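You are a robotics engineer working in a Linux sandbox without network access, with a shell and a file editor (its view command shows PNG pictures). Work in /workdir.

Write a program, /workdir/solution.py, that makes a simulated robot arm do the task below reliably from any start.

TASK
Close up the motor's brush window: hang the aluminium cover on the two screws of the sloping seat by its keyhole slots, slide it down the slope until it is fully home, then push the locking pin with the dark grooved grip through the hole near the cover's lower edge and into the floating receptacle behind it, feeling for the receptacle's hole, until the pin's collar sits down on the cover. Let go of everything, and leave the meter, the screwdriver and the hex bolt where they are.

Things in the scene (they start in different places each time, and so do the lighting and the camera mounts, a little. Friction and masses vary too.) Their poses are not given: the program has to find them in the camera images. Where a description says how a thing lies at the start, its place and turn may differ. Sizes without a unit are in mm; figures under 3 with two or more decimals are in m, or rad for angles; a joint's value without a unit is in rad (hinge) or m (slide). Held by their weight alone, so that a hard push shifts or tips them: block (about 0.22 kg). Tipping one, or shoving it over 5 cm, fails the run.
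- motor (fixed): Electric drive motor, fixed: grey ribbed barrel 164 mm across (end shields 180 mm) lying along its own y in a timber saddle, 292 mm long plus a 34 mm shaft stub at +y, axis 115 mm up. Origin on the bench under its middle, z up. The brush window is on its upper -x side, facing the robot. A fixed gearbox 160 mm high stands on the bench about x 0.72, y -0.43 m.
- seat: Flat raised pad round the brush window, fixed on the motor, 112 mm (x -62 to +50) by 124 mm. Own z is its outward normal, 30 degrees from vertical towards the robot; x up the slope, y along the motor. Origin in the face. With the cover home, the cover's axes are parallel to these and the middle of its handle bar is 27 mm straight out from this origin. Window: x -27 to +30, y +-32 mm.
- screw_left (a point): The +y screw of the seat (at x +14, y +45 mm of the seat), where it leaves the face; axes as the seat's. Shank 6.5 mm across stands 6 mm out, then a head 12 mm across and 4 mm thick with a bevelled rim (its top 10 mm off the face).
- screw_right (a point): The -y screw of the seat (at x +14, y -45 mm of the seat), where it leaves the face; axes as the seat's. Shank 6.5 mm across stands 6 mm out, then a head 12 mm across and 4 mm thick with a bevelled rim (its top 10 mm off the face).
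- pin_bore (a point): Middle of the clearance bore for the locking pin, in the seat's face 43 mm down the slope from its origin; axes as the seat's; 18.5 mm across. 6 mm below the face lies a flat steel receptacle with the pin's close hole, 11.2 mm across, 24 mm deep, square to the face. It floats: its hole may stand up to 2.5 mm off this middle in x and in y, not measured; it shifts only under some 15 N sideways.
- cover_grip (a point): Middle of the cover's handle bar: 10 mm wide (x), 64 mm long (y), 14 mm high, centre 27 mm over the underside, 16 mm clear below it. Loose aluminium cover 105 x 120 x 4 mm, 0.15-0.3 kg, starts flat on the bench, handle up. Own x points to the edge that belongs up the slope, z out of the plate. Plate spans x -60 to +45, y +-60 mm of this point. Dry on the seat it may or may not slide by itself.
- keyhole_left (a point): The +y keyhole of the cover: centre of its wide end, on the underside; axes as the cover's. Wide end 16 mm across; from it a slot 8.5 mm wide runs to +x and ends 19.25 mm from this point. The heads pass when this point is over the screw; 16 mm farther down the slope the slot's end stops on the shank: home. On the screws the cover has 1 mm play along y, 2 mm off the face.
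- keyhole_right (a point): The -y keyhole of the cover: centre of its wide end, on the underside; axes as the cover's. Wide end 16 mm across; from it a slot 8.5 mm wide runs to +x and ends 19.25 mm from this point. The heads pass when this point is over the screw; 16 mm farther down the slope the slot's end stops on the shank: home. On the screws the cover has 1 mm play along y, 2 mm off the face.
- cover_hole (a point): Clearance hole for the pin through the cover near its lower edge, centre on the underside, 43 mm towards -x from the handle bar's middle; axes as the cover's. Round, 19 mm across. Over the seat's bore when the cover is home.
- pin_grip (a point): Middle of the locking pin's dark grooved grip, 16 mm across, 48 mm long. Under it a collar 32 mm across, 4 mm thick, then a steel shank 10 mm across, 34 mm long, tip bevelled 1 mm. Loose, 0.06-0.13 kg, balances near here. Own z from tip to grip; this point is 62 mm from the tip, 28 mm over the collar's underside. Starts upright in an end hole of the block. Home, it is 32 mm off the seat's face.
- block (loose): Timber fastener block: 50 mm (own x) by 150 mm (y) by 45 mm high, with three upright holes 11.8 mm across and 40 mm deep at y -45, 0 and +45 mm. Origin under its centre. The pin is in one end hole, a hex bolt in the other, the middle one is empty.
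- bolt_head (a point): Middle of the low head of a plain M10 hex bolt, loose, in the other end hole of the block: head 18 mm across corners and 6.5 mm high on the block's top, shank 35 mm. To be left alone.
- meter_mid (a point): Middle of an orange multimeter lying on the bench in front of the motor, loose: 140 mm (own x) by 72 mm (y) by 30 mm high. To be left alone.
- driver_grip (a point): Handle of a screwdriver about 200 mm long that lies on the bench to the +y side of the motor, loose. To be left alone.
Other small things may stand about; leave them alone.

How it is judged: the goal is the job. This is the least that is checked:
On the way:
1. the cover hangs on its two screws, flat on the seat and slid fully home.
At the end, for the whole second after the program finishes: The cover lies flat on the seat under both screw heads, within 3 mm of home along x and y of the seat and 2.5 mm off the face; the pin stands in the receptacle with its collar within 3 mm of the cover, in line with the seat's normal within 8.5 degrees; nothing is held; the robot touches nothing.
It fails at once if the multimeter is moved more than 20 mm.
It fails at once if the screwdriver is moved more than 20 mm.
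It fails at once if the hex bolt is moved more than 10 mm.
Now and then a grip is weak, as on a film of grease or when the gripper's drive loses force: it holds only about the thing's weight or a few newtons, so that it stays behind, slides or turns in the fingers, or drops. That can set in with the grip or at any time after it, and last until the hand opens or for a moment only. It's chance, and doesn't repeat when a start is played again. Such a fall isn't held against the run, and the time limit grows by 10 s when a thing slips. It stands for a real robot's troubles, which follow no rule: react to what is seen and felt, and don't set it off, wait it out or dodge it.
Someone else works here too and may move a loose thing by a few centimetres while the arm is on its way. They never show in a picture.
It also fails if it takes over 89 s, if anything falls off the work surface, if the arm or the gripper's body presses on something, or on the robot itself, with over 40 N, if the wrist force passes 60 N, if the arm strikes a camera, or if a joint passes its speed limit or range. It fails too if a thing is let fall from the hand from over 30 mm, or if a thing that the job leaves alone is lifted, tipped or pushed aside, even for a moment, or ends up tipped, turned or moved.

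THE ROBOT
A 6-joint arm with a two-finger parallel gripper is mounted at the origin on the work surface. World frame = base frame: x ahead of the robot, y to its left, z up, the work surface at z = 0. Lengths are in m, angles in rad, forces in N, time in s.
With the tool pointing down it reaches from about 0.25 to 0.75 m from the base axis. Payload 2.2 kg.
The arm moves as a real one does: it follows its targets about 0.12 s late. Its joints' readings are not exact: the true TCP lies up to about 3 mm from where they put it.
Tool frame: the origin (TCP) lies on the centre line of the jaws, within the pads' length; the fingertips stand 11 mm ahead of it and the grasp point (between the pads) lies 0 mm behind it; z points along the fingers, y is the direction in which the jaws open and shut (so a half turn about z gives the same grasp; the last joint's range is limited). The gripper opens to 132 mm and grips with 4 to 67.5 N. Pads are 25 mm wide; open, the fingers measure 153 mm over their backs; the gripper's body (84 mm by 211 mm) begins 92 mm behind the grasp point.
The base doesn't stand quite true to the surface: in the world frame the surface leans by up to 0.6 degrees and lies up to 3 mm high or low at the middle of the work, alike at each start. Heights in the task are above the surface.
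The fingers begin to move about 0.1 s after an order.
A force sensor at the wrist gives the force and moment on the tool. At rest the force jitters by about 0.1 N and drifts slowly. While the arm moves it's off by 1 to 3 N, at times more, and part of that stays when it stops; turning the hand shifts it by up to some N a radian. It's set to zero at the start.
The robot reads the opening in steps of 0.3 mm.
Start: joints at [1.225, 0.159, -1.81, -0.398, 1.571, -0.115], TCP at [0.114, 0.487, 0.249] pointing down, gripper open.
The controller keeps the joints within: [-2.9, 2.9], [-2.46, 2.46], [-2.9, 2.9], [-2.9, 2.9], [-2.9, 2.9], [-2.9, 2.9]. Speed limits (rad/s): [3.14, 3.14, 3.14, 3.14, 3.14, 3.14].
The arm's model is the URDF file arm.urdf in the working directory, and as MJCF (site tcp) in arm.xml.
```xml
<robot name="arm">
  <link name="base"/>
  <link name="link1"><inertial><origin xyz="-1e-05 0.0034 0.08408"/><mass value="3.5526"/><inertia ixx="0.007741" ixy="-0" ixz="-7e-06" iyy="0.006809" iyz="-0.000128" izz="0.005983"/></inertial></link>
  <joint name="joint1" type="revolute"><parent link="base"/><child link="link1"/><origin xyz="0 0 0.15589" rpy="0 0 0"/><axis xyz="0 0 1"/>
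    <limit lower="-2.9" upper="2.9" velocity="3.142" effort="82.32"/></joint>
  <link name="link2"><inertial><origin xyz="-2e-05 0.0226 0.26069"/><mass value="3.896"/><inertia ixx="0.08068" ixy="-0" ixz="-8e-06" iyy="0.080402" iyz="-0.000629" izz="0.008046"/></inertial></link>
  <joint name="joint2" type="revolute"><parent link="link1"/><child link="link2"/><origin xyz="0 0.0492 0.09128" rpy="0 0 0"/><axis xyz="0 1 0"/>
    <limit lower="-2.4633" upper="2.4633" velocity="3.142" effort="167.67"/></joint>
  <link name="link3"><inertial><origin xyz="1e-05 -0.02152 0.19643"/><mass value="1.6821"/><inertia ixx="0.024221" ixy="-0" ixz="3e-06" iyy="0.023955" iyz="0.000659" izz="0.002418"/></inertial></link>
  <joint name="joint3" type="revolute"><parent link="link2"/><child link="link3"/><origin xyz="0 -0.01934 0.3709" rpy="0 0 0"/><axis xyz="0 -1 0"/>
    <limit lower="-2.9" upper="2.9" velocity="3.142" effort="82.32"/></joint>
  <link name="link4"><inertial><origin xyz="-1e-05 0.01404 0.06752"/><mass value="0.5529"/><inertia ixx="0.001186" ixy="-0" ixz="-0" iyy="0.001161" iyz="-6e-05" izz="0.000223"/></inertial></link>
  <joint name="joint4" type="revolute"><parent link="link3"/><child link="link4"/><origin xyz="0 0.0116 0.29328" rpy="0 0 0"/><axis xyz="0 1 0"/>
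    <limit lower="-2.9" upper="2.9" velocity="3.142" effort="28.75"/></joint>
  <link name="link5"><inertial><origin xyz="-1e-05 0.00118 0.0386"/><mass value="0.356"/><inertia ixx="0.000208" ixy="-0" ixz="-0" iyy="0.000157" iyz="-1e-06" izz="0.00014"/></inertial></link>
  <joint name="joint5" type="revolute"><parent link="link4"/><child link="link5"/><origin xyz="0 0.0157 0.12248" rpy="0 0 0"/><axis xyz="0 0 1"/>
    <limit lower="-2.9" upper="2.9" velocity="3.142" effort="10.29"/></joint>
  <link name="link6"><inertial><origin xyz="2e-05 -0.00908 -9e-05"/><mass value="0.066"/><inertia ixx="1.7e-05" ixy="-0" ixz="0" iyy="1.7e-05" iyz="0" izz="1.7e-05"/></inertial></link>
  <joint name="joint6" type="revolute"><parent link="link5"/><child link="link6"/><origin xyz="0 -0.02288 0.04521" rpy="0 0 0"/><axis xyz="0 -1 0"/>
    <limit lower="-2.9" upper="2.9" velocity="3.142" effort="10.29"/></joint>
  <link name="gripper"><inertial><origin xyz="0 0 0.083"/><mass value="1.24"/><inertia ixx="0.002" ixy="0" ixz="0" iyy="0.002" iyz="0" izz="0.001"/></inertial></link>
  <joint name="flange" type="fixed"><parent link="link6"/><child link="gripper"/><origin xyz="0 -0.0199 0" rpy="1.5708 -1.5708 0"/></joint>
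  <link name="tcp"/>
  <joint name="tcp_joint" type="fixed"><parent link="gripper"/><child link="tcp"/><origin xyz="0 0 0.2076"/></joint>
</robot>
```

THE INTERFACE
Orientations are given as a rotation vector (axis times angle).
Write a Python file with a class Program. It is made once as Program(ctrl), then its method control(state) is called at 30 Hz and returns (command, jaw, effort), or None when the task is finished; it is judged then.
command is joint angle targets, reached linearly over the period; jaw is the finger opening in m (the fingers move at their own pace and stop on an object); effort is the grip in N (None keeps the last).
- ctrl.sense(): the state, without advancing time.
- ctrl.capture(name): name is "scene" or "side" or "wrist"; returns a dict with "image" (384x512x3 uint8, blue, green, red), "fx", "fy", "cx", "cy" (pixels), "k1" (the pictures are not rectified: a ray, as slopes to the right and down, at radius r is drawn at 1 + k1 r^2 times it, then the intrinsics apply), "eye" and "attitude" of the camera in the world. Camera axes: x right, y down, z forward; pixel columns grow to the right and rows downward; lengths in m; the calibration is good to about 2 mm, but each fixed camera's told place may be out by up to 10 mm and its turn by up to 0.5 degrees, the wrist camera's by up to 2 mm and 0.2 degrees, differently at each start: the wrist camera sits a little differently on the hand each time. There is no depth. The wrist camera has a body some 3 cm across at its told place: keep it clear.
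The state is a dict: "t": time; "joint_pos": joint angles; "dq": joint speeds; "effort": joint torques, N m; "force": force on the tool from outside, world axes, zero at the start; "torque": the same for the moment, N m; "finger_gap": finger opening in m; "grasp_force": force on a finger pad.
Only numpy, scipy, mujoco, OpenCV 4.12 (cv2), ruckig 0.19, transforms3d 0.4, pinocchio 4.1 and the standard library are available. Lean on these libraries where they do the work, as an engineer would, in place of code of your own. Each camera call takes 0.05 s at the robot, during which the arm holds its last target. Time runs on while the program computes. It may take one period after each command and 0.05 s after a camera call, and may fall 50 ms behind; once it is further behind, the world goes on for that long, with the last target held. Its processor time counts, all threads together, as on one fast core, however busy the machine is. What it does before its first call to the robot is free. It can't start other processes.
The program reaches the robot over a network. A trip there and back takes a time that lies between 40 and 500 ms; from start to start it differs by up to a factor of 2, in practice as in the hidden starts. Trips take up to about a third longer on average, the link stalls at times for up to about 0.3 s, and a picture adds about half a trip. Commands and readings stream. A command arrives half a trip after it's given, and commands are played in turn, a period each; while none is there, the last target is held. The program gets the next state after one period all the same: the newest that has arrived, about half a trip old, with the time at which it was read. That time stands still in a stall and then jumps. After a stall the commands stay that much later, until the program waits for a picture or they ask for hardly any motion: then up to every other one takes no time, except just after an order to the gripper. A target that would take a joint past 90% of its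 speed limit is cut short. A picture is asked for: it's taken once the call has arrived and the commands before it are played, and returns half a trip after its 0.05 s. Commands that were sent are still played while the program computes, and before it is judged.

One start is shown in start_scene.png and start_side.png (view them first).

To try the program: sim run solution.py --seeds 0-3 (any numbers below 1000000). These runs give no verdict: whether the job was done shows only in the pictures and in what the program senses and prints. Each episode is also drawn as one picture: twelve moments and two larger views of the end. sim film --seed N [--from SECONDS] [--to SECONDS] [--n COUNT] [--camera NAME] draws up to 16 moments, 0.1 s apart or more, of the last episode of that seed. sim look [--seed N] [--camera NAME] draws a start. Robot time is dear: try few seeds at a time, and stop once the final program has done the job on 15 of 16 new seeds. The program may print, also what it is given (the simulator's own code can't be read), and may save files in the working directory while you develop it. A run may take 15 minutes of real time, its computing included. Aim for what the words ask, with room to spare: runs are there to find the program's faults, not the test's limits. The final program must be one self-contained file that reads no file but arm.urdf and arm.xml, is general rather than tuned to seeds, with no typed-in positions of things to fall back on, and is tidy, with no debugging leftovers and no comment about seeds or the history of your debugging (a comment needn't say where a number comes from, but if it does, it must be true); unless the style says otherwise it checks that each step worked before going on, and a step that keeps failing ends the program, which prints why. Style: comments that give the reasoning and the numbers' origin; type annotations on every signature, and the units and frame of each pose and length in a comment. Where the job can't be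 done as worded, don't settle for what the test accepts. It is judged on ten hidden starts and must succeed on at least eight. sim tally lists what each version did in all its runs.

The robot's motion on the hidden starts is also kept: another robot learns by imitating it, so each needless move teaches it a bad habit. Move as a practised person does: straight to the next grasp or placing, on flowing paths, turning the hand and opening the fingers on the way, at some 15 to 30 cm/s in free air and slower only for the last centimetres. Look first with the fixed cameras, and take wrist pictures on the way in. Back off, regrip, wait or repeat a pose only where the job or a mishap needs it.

```bash
cd /workdir; ls -la; cat arm.xml; sim --help; nproc
```

View /workdir/start_scene.png

View /workdir/start_side.png

```text
total 568
drwxr-xr-x  3 agent agent   4096 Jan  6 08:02 .
drwxr-xr-x 23 root  root    4096 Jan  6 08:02 ..
-rw-r--r--  1 agent agent   3021 Jan  1  1970 arm.urdf
-rw-r--r--  1 agent agent   2059 Jan  1  1970 arm.xml
drwxr-xr-x  2 agent agent   4096 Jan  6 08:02 pics
-rw-r--r--  1 agent agent 284920 Jan  1  1970 start_scene.png
-rw-r--r--  1 agent agent 271065 Jan  1  1970 start_side.png
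<mujoco model="arm">
  <compiler angle="radian" eulerseq="XYZ"/>
  <worldbody>
    <body name="link1" pos="0 0 0.15589" euler="0 0 0">
      <joint name="joint1" axis="0 0 1" range="-2.9 2.9" armature="1.7"/>
      <inertial pos="-1e-05 0.0034 0.08408" mass="3.5526" fullinertia="0.007741 0.006809 0.005983 -0 -7e-06 -0.000128"/>
      <body name="link2" pos="0 0.0492 0.09128" euler="0 0 0">
        <joint name="joint2" axis="0 1 0" range="-2.4633 2.4633" armature="4.17"/>
        <inertial pos="-2e-05 0.0226 0.26069" mass="3.896" fullinertia="0.08068 0.080402 0.008046 -0 -8e-06 -0.000629"/>
        <body name="link3" pos="0 -0.01934 0.3709" euler="0 0 0">
          <joint name="joint3" axis="0 -1 0" range="-2.9 2.9" armature="1.51"/>
          <inertial pos="1e-05 -0.02152 0.19643" mass="1.6821" fullinertia="0.024221 0.023955 0.002418 -0 3e-06 0.000659"/>
          <body name="link4" pos="0 0.0116 0.29328" euler="0 0 0">
            <joint name="joint4" axis="0 1 0" range="-2.9 2.9" armature="0.213"/>
            <inertial pos="-1e-05 0.01404 0.06752" mass="0.5529" fullinertia="0.001186 0.001161 0.000223 -0 -0 -6e-05"/>
            <body name="link5" pos="0 0.0157 0.12248" euler="0 0 0">
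              <joint name="joint5" axis="0 0 1" range="-2.9 2.9" armature="0.0499"/>
              <inertial pos="-1e-05 0.00118 0.0386" mass="0.356" fullinertia="0.000208 0.000157 0.00014 -0 -0 -1e-06"/>
              <body name="link6" pos="0 -0.02288 0.04521" euler="0 0 0">
                <joint name="joint6" axis="0 -1 0" range="-2.9 2.9" armature="0.04"/>
                <inertial pos="2e-05 -0.00908 -9e-05" mass="0.066" fullinertia="1.7e-05 1.7e-05 1.7e-05 -0 0 0"/>
                <body name="gripper" pos="0 -0.0199 0" euler="1.5708 -1.5708 0">
                  <inertial pos="0 0 0.083" mass="1.24" diaginertia="0.002 0.002 0.001"/>
                  <site name="tcp" pos="0 0 0.2076"/>
                </body>
              </body>
            </body>
          </body>
        </body>
      </body>
    </body>
  </worldbody>
</mujoco>usage: sim [-h] {run,look,film,tally} ...

positional arguments:
  {run,look,film,tally}

options:
  -h, --help            show this help message and exit
4
```

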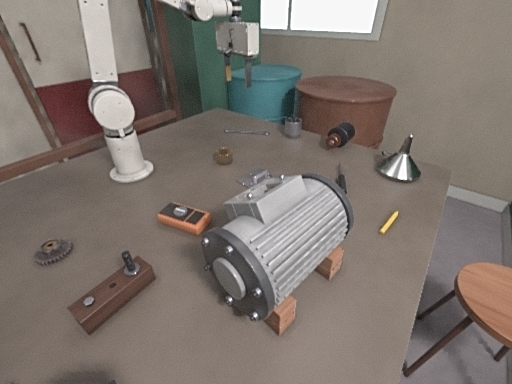

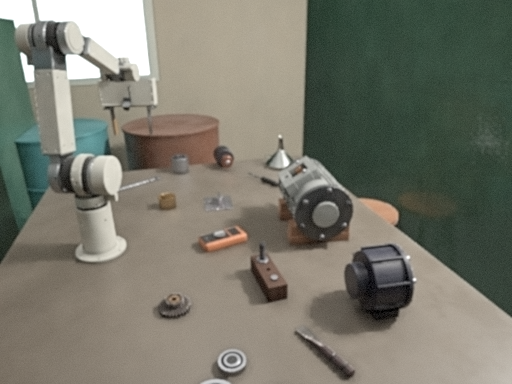

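```bash
cd /workdir; for c in run look film tally; do sim $c -h; done; ls pics; sim tally; python3 -V; python3 -c "import matplotlib; print('mpl')"; python3 -c "import PIL; print('pil')"
```

```text
usage: sim run [-h] [--seeds SEEDS] [--film] program

positional arguments:
  program

options:
  -h, --help     show this help message and exit
  --seeds SEEDS
  --film
usage: sim look [-h] [--seed SEED] [--camera CAMERA]

options:
  -h, --help       show this help message and exit
  --seed SEED
  --camera CAMERA
usage: sim film [-h] [--seed SEED] [--from START] [--to STOP] [--n N]
                [--camera CAMERA]

options:
  -h, --help       show this help message and exit
  --seed SEED
  --from START
  --to STOP
  --n N
  --camera CAMERA
usage: sim tally [-h] [program]

positional arguments:
  program

options:
  -h, --help  show this help message and exit
no runs yet
Python 3.13.15
pil
Traceback (most recent call last):
  File "<string>", line 1, in <module>
    import matplotlib; print('mpl')
    ^^^^^^^^^^^^^^^^^
ModuleNotFoundError: No module named 'matplotlib'
```

```bash
cd /workdir; mkdir -p dev data; cat > dev/grab.py <<'E'
import pickle, time, os, numpy as np
class Program:
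    def __init__(s, ctrl):
        s.c=ctrl; s.n=0
    def control(s, st):
        d={}
        print(st)
        for n in ('scene','side','wrist'):
            d[n]=s.c.capture(n); print(n,{k:v for k,v in d[n].items() if k!='image'}, s.c.sense()['t'])
        d['st']=st
        f='/workdir/data/g_%d.pkl'%(time.time()*1000)
        pickle.dump(d,open(f,'wb')); print(f)
        return None
E
time sim run dev/grab.py --seeds 0-5; ls data pics
```

```text
seed 0: ran (1.78 s)
  peaks (forces smoothed over 0.04 s; joint_speed as a share of its limit): {'wrist_N': 0.02, 'joint_speed': 0.0}
  printed:
    {'t': 0.0, 'joint_pos': array([ 1.22539414,  0.15945951, -1.81064449, -0.39713465,  1.57079688,
           -0.1146042 ]), 'dq': array([ 2.89140681e-04, -2.71438528e-04, -3.36086907e-04, -3.00373174e-05,
           -2.78902508e-04, -1.14252184e-04]), 'effort': array([ 8.56352513e-02, -1.55653760e+01,  1.17922046e+01, -3.02929488e+00,
           -8.35527084e-04,  1.56112718e-02]), 'force': array([0., 0., 0.]), 'torque': array([-4.15078871e-05, -5.84029232e-04,  3.53285356e-04]), 'grasp_force': 0.0, 'finger_gap': 0.132354}
    scene {'fx': 256.81869212758323, 'fy': 256.81869212758323, 'cx': 256.4043036805126, 'cy': 187.05678627157155, 'k1': 0.002064730804837826, 'eye': array([ 0.85672785, -0.39235026,  0.52075422]), 'attitude': array([-2.08474365, -0.70470498,  0.36414187])} 0.125
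    side {'fx': 373.56476634987695, 'fy': 373.56476634987695, 'cx': 257.8075393426275, 'cy': 189.12738872912712, 'k1': -0.06801921645773173, 'eye': array([ 0.20811618, -1.0692361 ,  0.60049346]), 'attitude': array([-1.9344226 ,  0.27673303, -0.20078964])} 0.2917
    wrist {'fx': 293.52100311779935, 'fy': 293.52100311779935, 'cx': 260.4130388984784, 'cy': 194.3596531922672, 'k1': -0.03196603513489965, 'eye': array([0.10992943, 0.56561521, 0.43650456]), 'attitude': array([ 2.87756254, -0.33285035, -0.04208184])} 0.45
    /workdir/data/g_1799222600164.pkl
seed 1: ran (1.87 s)
  peaks (forces smoothed over 0.04 s; joint_speed as a share of its limit): {'wrist_N': 0.02, 'joint_speed': 0.0}
  printed:
    {'t': 0.0, 'joint_pos': array([ 1.22539611,  0.15946132, -1.81064724, -0.39713661,  1.57079743,
           -0.11459899]), 'dq': array([-2.30916505e-04,  9.51655183e-05, -2.25167675e-04,  2.51657819e-04,
            1.16825431e-03,  5.41940555e-04]), 'effort': array([  0.09404374, -15.61622212,  11.81139574,  -3.0235365 ,
             0.04201228,   0.03620978]), 'force': array([0., 0., 0.]), 'torque': array([0.00676923, 0.00451256, 0.00255072]), 'grasp_force': 0.0, 'finger_gap': 0.132354}
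    scene {'fx': 256.81869212758323, 'fy': 256.81869212758323, 'cx': 256.4043036805126, 'cy': 187.05678627157155, 'k1': 0.002064730804837826, 'eye': array([ 0.86138712, -0.41264758,  0.4785885 ]), 'attitude': array([-2.02836565, -0.66676916,  0.36094706])} 0.15
    side {'fx': 373.56476634987695, 'fy': 373.56476634987695, 'cx': 257.8075393426275, 'cy': 189.12738872912712, 'k1': -0.06801921645773173, 'eye': array([ 0.20774669, -1.05530466,  0.61537426]), 'attitude': array([-1.94309392,  0.31398188, -0.17700217])} 0.3417
    wrist {'fx': 293.52100311779935, 'fy': 293.52100311779935, 'cx': 260.4130388984784, 'cy': 194.3596531922672, 'k1': -0.03196603513489965, 'eye': array([0.10993021, 0.56561494, 0.4365064 ]), 'attitude': array([ 2.87756263, -0.33285007, -0.0420816 ])} 0.5333
    /workdir/data/g_1799222600459.pkl
seed 2: ran (1.95 s)
  peaks (forces smoothed over 0.04 s; joint_speed as a share of its limit): {'wrist_N': 0.02, 'joint_speed': 0.0}
  printed:
    {'t': 0.0, 'joint_pos': array([ 1.22539876,  0.15946139, -1.81064597, -0.39713483,  1.57079529,
           -0.11459741]), 'dq': array([-0.0003247 , -0.00037437,  0.00089527,  0.0005543 ,  0.00080385,
           -0.00066724]), 'effort': array([ 8.57745467e-02, -1.56504014e+01,  1.17906893e+01, -3.03006787e+00,
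            2.68285280e-03, -2.78296714e-02]), 'force': array([0., 0., 0.]), 'torque': array([-0.00010392,  0.00098342,  0.00074159]), 'grasp_force': 0.0, 'finger_gap': 0.132354}
    scene {'fx': 256.81869212758323, 'fy': 256.81869212758323, 'cx': 256.4043036805126, 'cy': 187.05678627157155, 'k1': 0.002064730804837826, 'eye': array([ 0.87481271, -0.3829928 ,  0.50260402]), 'attitude': array([-2.08372266, -0.71402014,  0.3971728 ])} 0.1667
    side {'fx': 373.56476634987695, 'fy': 373.56476634987695, 'cx': 257.8075393426275, 'cy': 189.12738872912712, 'k1': -0.06801921645773173, 'eye': array([ 0.20505467, -1.04888158,  0.63782196]), 'attitude': array([-1.9640758 ,  0.28986993, -0.21488733])} 0.3833
    wrist {'fx': 293.52100311779935, 'fy': 293.52100311779935, 'cx': 260.4130388984784, 'cy': 194.3596531922672, 'k1': -0.03196603513489965, 'eye': array([0.10993219, 0.56561246, 0.43650914]), 'attitude': array([ 2.87756254, -0.3328501 , -0.04208163])} 0.6
    /workdir/data/g_1799222600362.pkl
seed 3: ran (1.77 s)
  peaks (forces smoothed over 0.04 s; joint_speed as a share of its limit): {'wrist_N': 0.02, 'joint_speed': 0.0}
  printed:
    {'t': 0.0, 'joint_pos': array([ 1.22539685,  0.15946103, -1.81064794, -0.39713505,  1.57080008,
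           -0.11460003]), 'dq': array([-0.00044855,  0.00033835,  0.00049933,  0.000704  ,  0.0001996 ,
           -0.00049063]), 'effort': array([ 5.33211859e-02, -1.57078261e+01,  1.17819538e+01, -2.98656616e+00,
            2.09803465e-02, -5.45929805e-03]), 'force': array([0., 0., 0.]), 'torque': array([-0.00532904,  0.00083467,  0.00406246]), 'grasp_force': 0.0, 'finger_gap': 0.132354}
    scene {'fx': 256.81869212758323, 'fy': 256.81869212758323, 'cx': 256.4043036805126, 'cy': 187.05678627157155, 'k1': 0.002064730804837826, 'eye': array([ 0.87533302, -0.39752823,  0.50418805]), 'attitude': array([-2.07877821, -0.7132995 ,  0.37955067])} 0.125
    side {'fx': 373.56476634987695, 'fy': 373.56476634987695, 'cx': 257.8075393426275, 'cy': 189.12738872912712, 'k1': -0.06801921645773173, 'eye': array([ 0.18756518, -1.04154416,  0.60297572]), 'attitude': array([-1.9384979,  0.2853465, -0.2159766])} 0.2833
    wrist {'fx': 293.52100311779935, 'fy': 293.52100311779935, 'cx': 260.4130388984784, 'cy': 194.3596531922672, 'k1': -0.03196603513489965, 'eye': array([0.10993012, 0.56561403, 0.43650558]), 'attitude': array([ 2.87756256, -0.33285002, -0.04208166])} 0.4417
    /workdir/data/g_1799222600976.pkl
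seed 4: ran (1.81 s)
  peaks (forces smoothed over 0.04 s; joint_speed as a share of its limit): {'wrist_N': 0.02, 'joint_speed': 0.0}
  printed:
    {'t': 0.0, 'joint_pos': array([ 1.22539657,  0.1594614 , -1.81064653, -0.39713348,  1.57079784,
           -0.11460016]), 'dq': array([-1.69119161e-04,  1.40678792e-04,  2.03121853e-04, -5.27319560e-05,
            1.06027522e-06,  6.46387850e-05]), 'effort': array([  0.07901233, -15.68048663,  11.78178017,  -3.01469118,
            -0.03199409,  -0.02111728]), 'force': array([0., 0., 0.]), 'torque': array([ 0.00094533, -0.00176808,  0.00827376]), 'grasp_force': 0.0, 'finger_gap': 0.132354}
    scene {'fx': 256.81869212758323, 'fy': 256.81869212758323, 'cx': 256.4043036805126, 'cy': 187.05678627157155, 'k1': 0.002064730804837826, 'eye': array([ 0.87246717, -0.37365401,  0.50721424]), 'attitude': array([-2.04153426, -0.71894036,  0.40894868])} 0.125
    side {'fx': 373.56476634987695, 'fy': 373.56476634987695, 'cx': 257.8075393426275, 'cy': 189.12738872912712, 'k1': -0.06801921645773173, 'eye': array([ 0.2231479, -1.0838069,  0.6301133]), 'attitude': array([-1.95212643,  0.24810164, -0.16855815])} 0.3
    wrist {'fx': 293.52100311779935, 'fy': 293.52100311779935, 'cx': 260.4130388984784, 'cy': 194.3596531922672, 'k1': -0.03196603513489965, 'eye': array([0.10992993, 0.56561581, 0.43650648]), 'attitude': array([ 2.87756269, -0.33285001, -0.04208181])} 0.4667
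    /workdir/data/g_1799222607286.pkl
seed 5: ran (1.81 s)
  peaks (forces smoothed over 0.04 s; joint_speed as a share of its limit): {'wrist_N': 0.02, 'joint_speed': 0.0}
  printed:
    {'t': 0.0, 'joint_pos': array([ 1.225397  ,  0.15945931, -1.81064704, -0.39713806,  1.57079822,
           -0.11460264]), 'dq': array([ 1.17426909e-04,  7.56286767e-04,  5.03884402e-05, -3.88269271e-04,
            5.79947161e-04, -1.26076568e-04]), 'effort': array([  0.08284774, -15.75155305,  11.7429426 ,  -2.99681947,
            -0.04240109,   0.01815342]), 'force': array([0., 0., 0.]), 'torque': array([-0.00796259, -0.00280053, -0.00067932]), 'grasp_force': 0.0, 'finger_gap': 0.132354}
    scene {'fx': 256.81869212758323, 'fy': 256.81869212758323, 'cx': 256.4043036805126, 'cy': 187.05678627157155, 'k1': 0.002064730804837826, 'eye': array([ 0.86501891, -0.402046  ,  0.50500221]), 'attitude': array([-2.05812332, -0.68723439,  0.34965646])} 0.125
    side {'fx': 373.56476634987695, 'fy': 373.56476634987695, 'cx': 257.8075393426275, 'cy': 189.12738872912712, 'k1': -0.06801921645773173, 'eye': array([ 0.18854667, -1.05899837,  0.62298184]), 'attitude': array([-1.92297629,  0.31212632, -0.18398748])} 0.3
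    wrist {'fx': 293.52100311779935, 'fy': 293.52100311779935, 'cx': 260.4130388984784, 'cy': 194.3596531922672, 'k1': -0.03196603513489965, 'eye': array([0.10993163, 0.56561254, 0.43650797]), 'attitude': array([ 2.87756269, -0.33285001, -0.04208181])} 0.4667
    /workdir/data/g_1799222606894.pkl
6 run
data:
g_1799222600164.pkl
g_1799222600362.pkl
g_1799222600459.pkl
g_1799222600976.pkl
g_1799222606894.pkl
g_1799222607286.pkl

pics:

real	0m15.613s
user	0m0.047s
sys	0m0.013s
```

```bash
cd /workdir; cat > dev/sheet.py <<'E'
import pickle,glob,cv2,numpy as np
fs=sorted(glob.glob('data/g_*.pkl'))
rows=[np.hstack([pickle.load(open(f,'rb'))[n]['image'] for n in('scene','side','wrist')]) for f in fs]
cv2.imwrite('pics/a.png',np.vstack(rows[:3]));cv2.imwrite('pics/b.png',np.vstack(rows[3:6]))
E
python3 dev/sheet.py; sim look --seed 1; sim look --seed 1 --camera wrist; ls pics
```

View /workdir/pics/a.png

View /workdir/pics/b.png

```text
picture: /workdir/pics/look_1.png
picture: /workdir/pics/look_2.png
a.png
b.png
look_1.png
look_2.png
```

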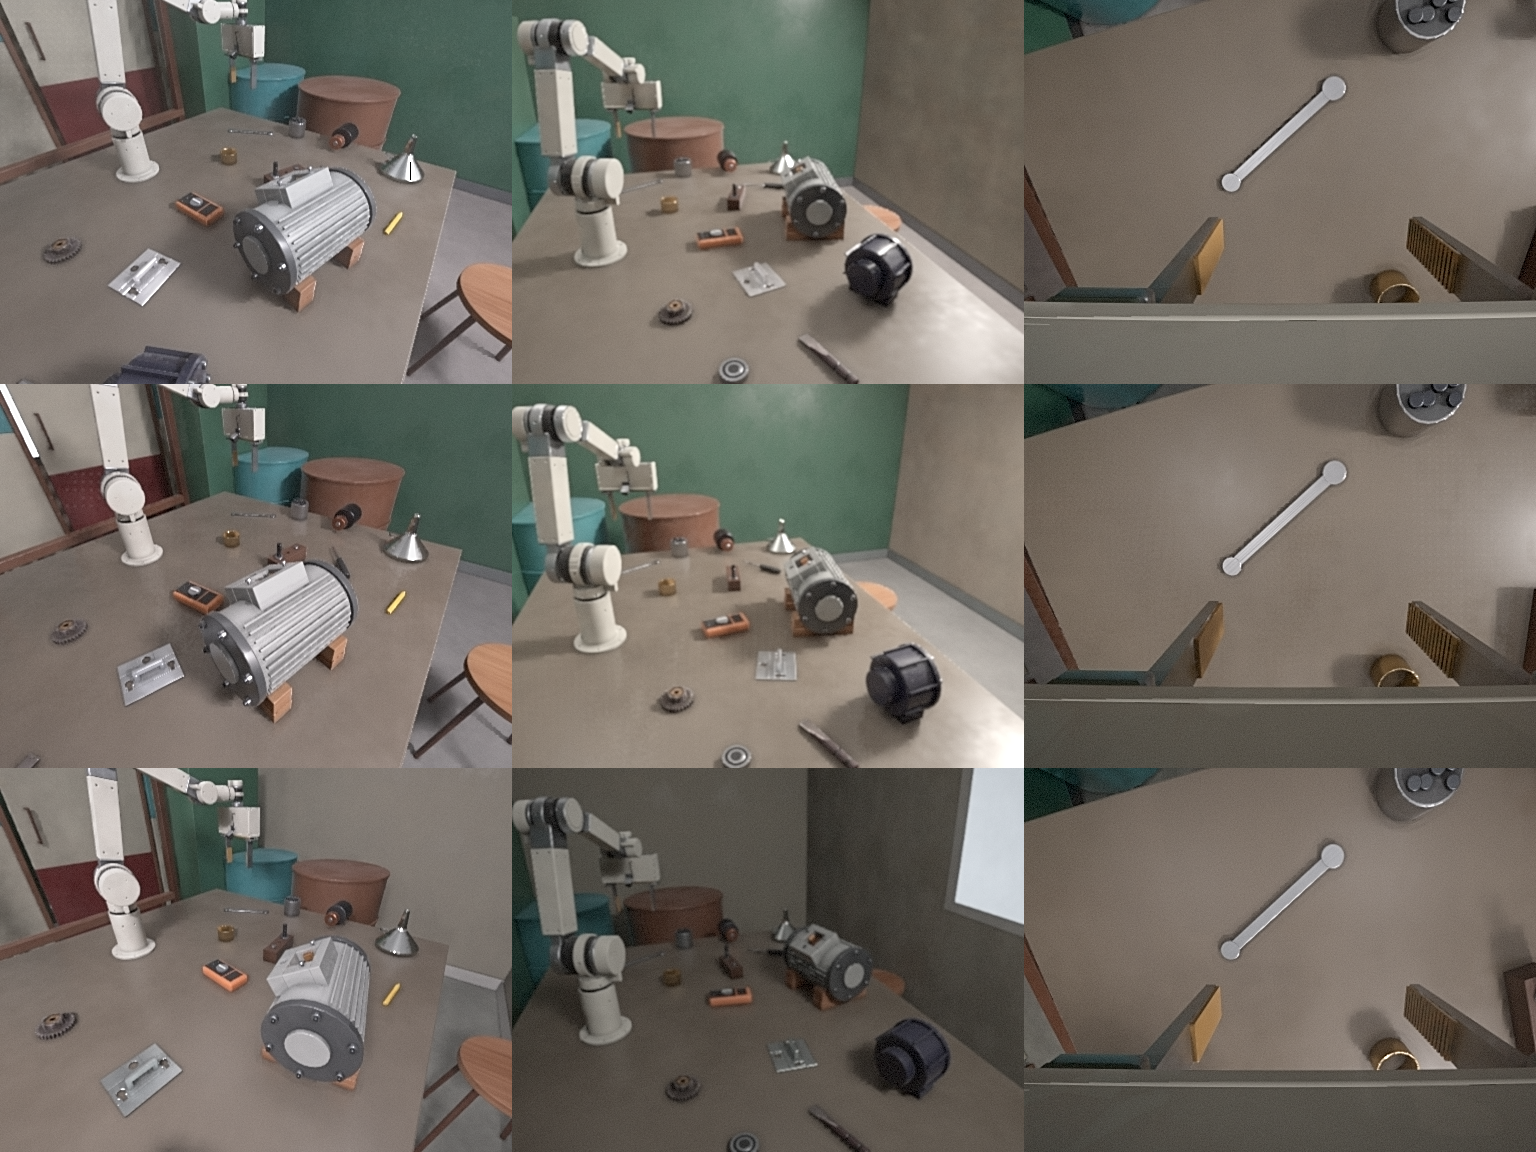

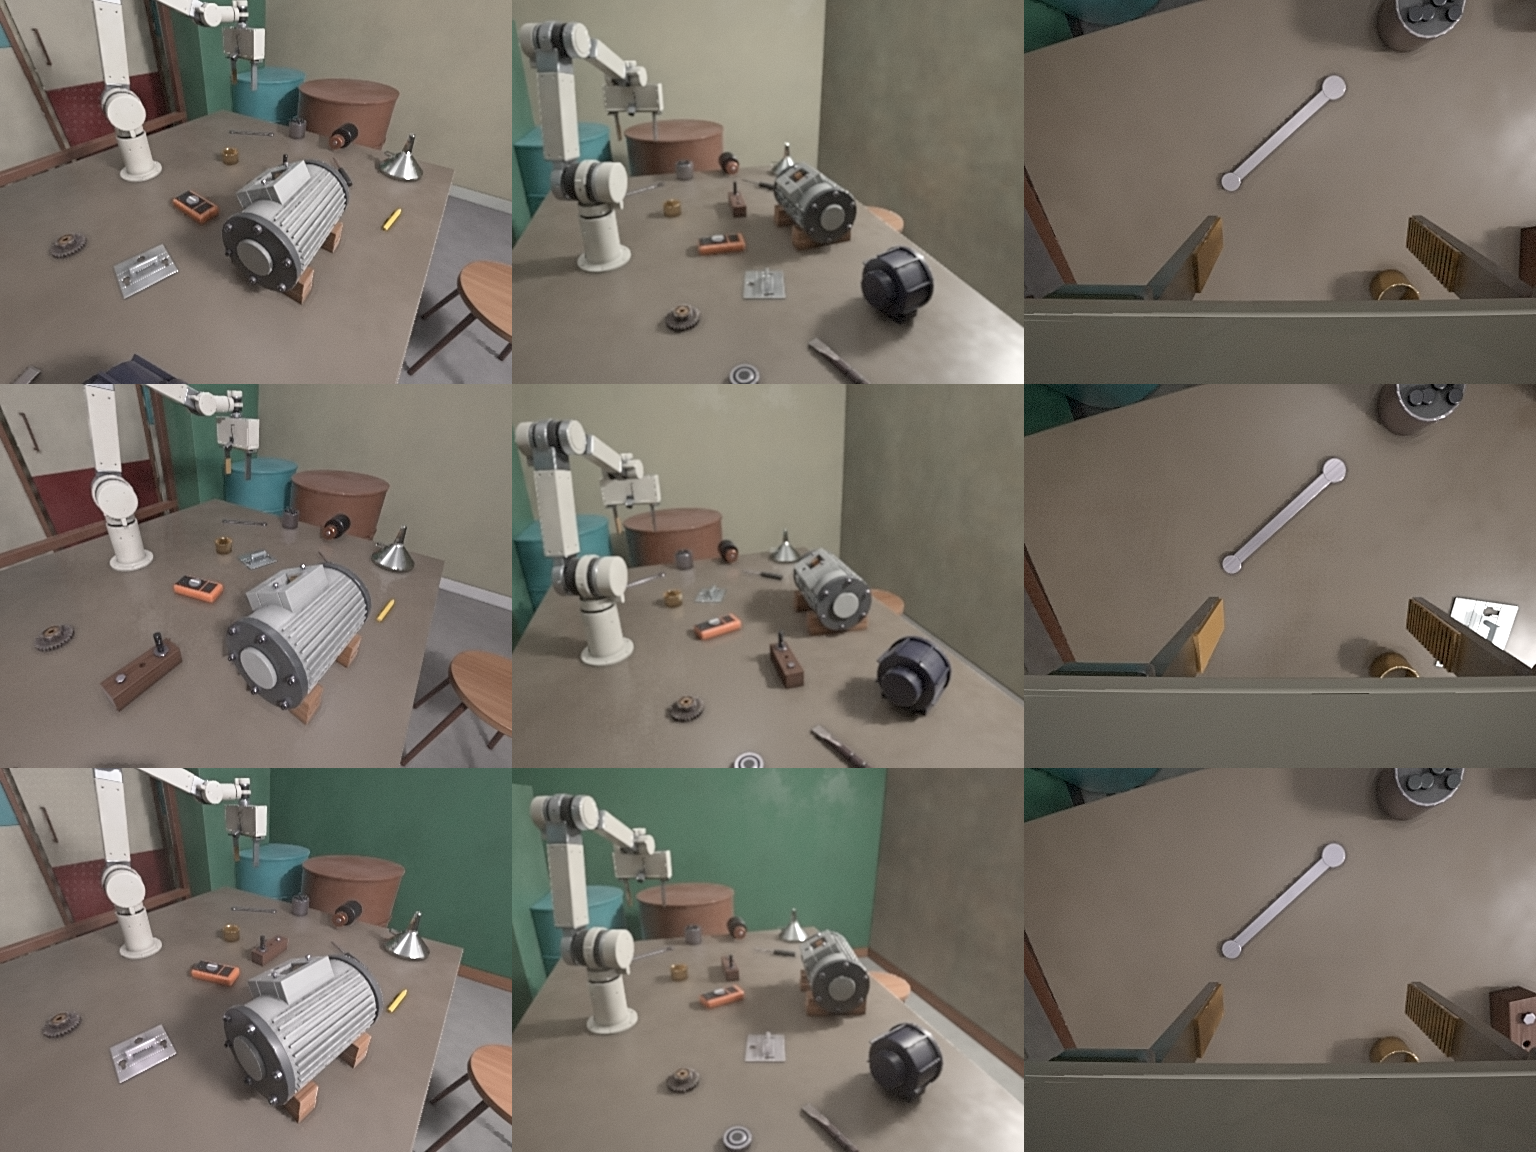

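View /workdir/pics/look_1.png

```bash
cd /workdir; cat > dev/kin.py <<'E'
import numpy as np, mujoco
from scipy.spatial.transform import Rotation as Rot
m=mujoco.MjModel.from_xml_path('/workdir/arm.xml'); d=mujoco.MjData(m)
def fk(q):
    d.qpos[:]=q; mujoco.mj_kinematics(m,d); T=np.eye(4); T[:3,:3]=d.site_xmat[0].reshape(3,3); T[:3,3]=d.site_xpos[0]; return T
def camT(c):
    T=np.eye(4); T[:3,:3]=Rot.from_rotvec(c['attitude']).as_matrix(); T[:3,3]=c['eye']; return T
E
cd dev; python3 -c "
from kin import *
import pickle,glob
np.set_printoptions(precision=4,suppress=True)
for f in sorted(glob.glob('../data/g_*'))[:2]:
    D=pickle.load(open(f,'rb')); T=fk(D['st']['joint_pos']); print(T); print(np.linalg.inv(T)@camT(D['wrist']))
"; which gcc g++; python3 -c "
import cv2; print(cv2.getBuildInformation()[:200]); print([a for a in dir(cv2) if a[0].islower() and type(getattr(cv2,a)).__name__=='module'])"
```

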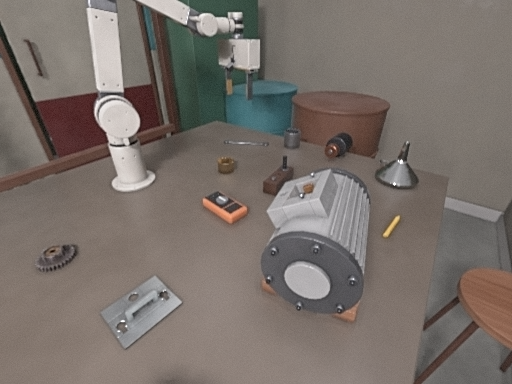

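```text
[[ 0.2288  0.9735 -0.0007  0.1142]
 [ 0.9735 -0.2288 -0.002   0.4863]
 [-0.0022 -0.0003 -1.      0.2486]
 [ 0.      0.      0.      1.    ]]
[[ 0.0004 -0.9704 -0.2417  0.0758]
 [ 1.      0.0005 -0.0002 -0.0224]
 [ 0.0004 -0.2417  0.9704 -0.1881]
 [ 0.      0.      0.      1.    ]]
[[ 0.2288  0.9735 -0.0007  0.1142]
 [ 0.9735 -0.2288 -0.002   0.4863]
 [-0.0022 -0.0003 -1.      0.2486]
 [ 0.      0.      0.      1.    ]]
[[ 0.0004 -0.9704 -0.2417  0.0758]
 [ 1.      0.0005 -0.0002 -0.0224]
 [ 0.0004 -0.2417  0.9704 -0.1881]
 [ 0.      0.      0.      1.    ]]

General configuration for OpenCV 4.12.0 =====================================
  Version control:               4.12.0

  Platform:
    Timestamp:                   2025-07-04T16:39:24Z
    Host:     
['aruco', 'barcode', 'cuda', 'detail', 'dnn', 'fisheye', 'flann', 'gapi', 'importlib', 'ipp', 'load_config_py3', 'mat_wrapper', 'misc', 'ml', 'numpy', 'ocl', 'ogl', 'os', 'parallel', 'samples', 'segmentation', 'sys', 'typing', 'utils', 'version', 'videoio_registry']
which: no gcc in (/usr/local/sbin:/usr/local/bin:/usr/sbin:/usr/bin:/sbin:/bin)
which: no g++ in (/usr/local/sbin:/usr/local/bin:/usr/sbin:/usr/bin:/sbin:/bin)
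```

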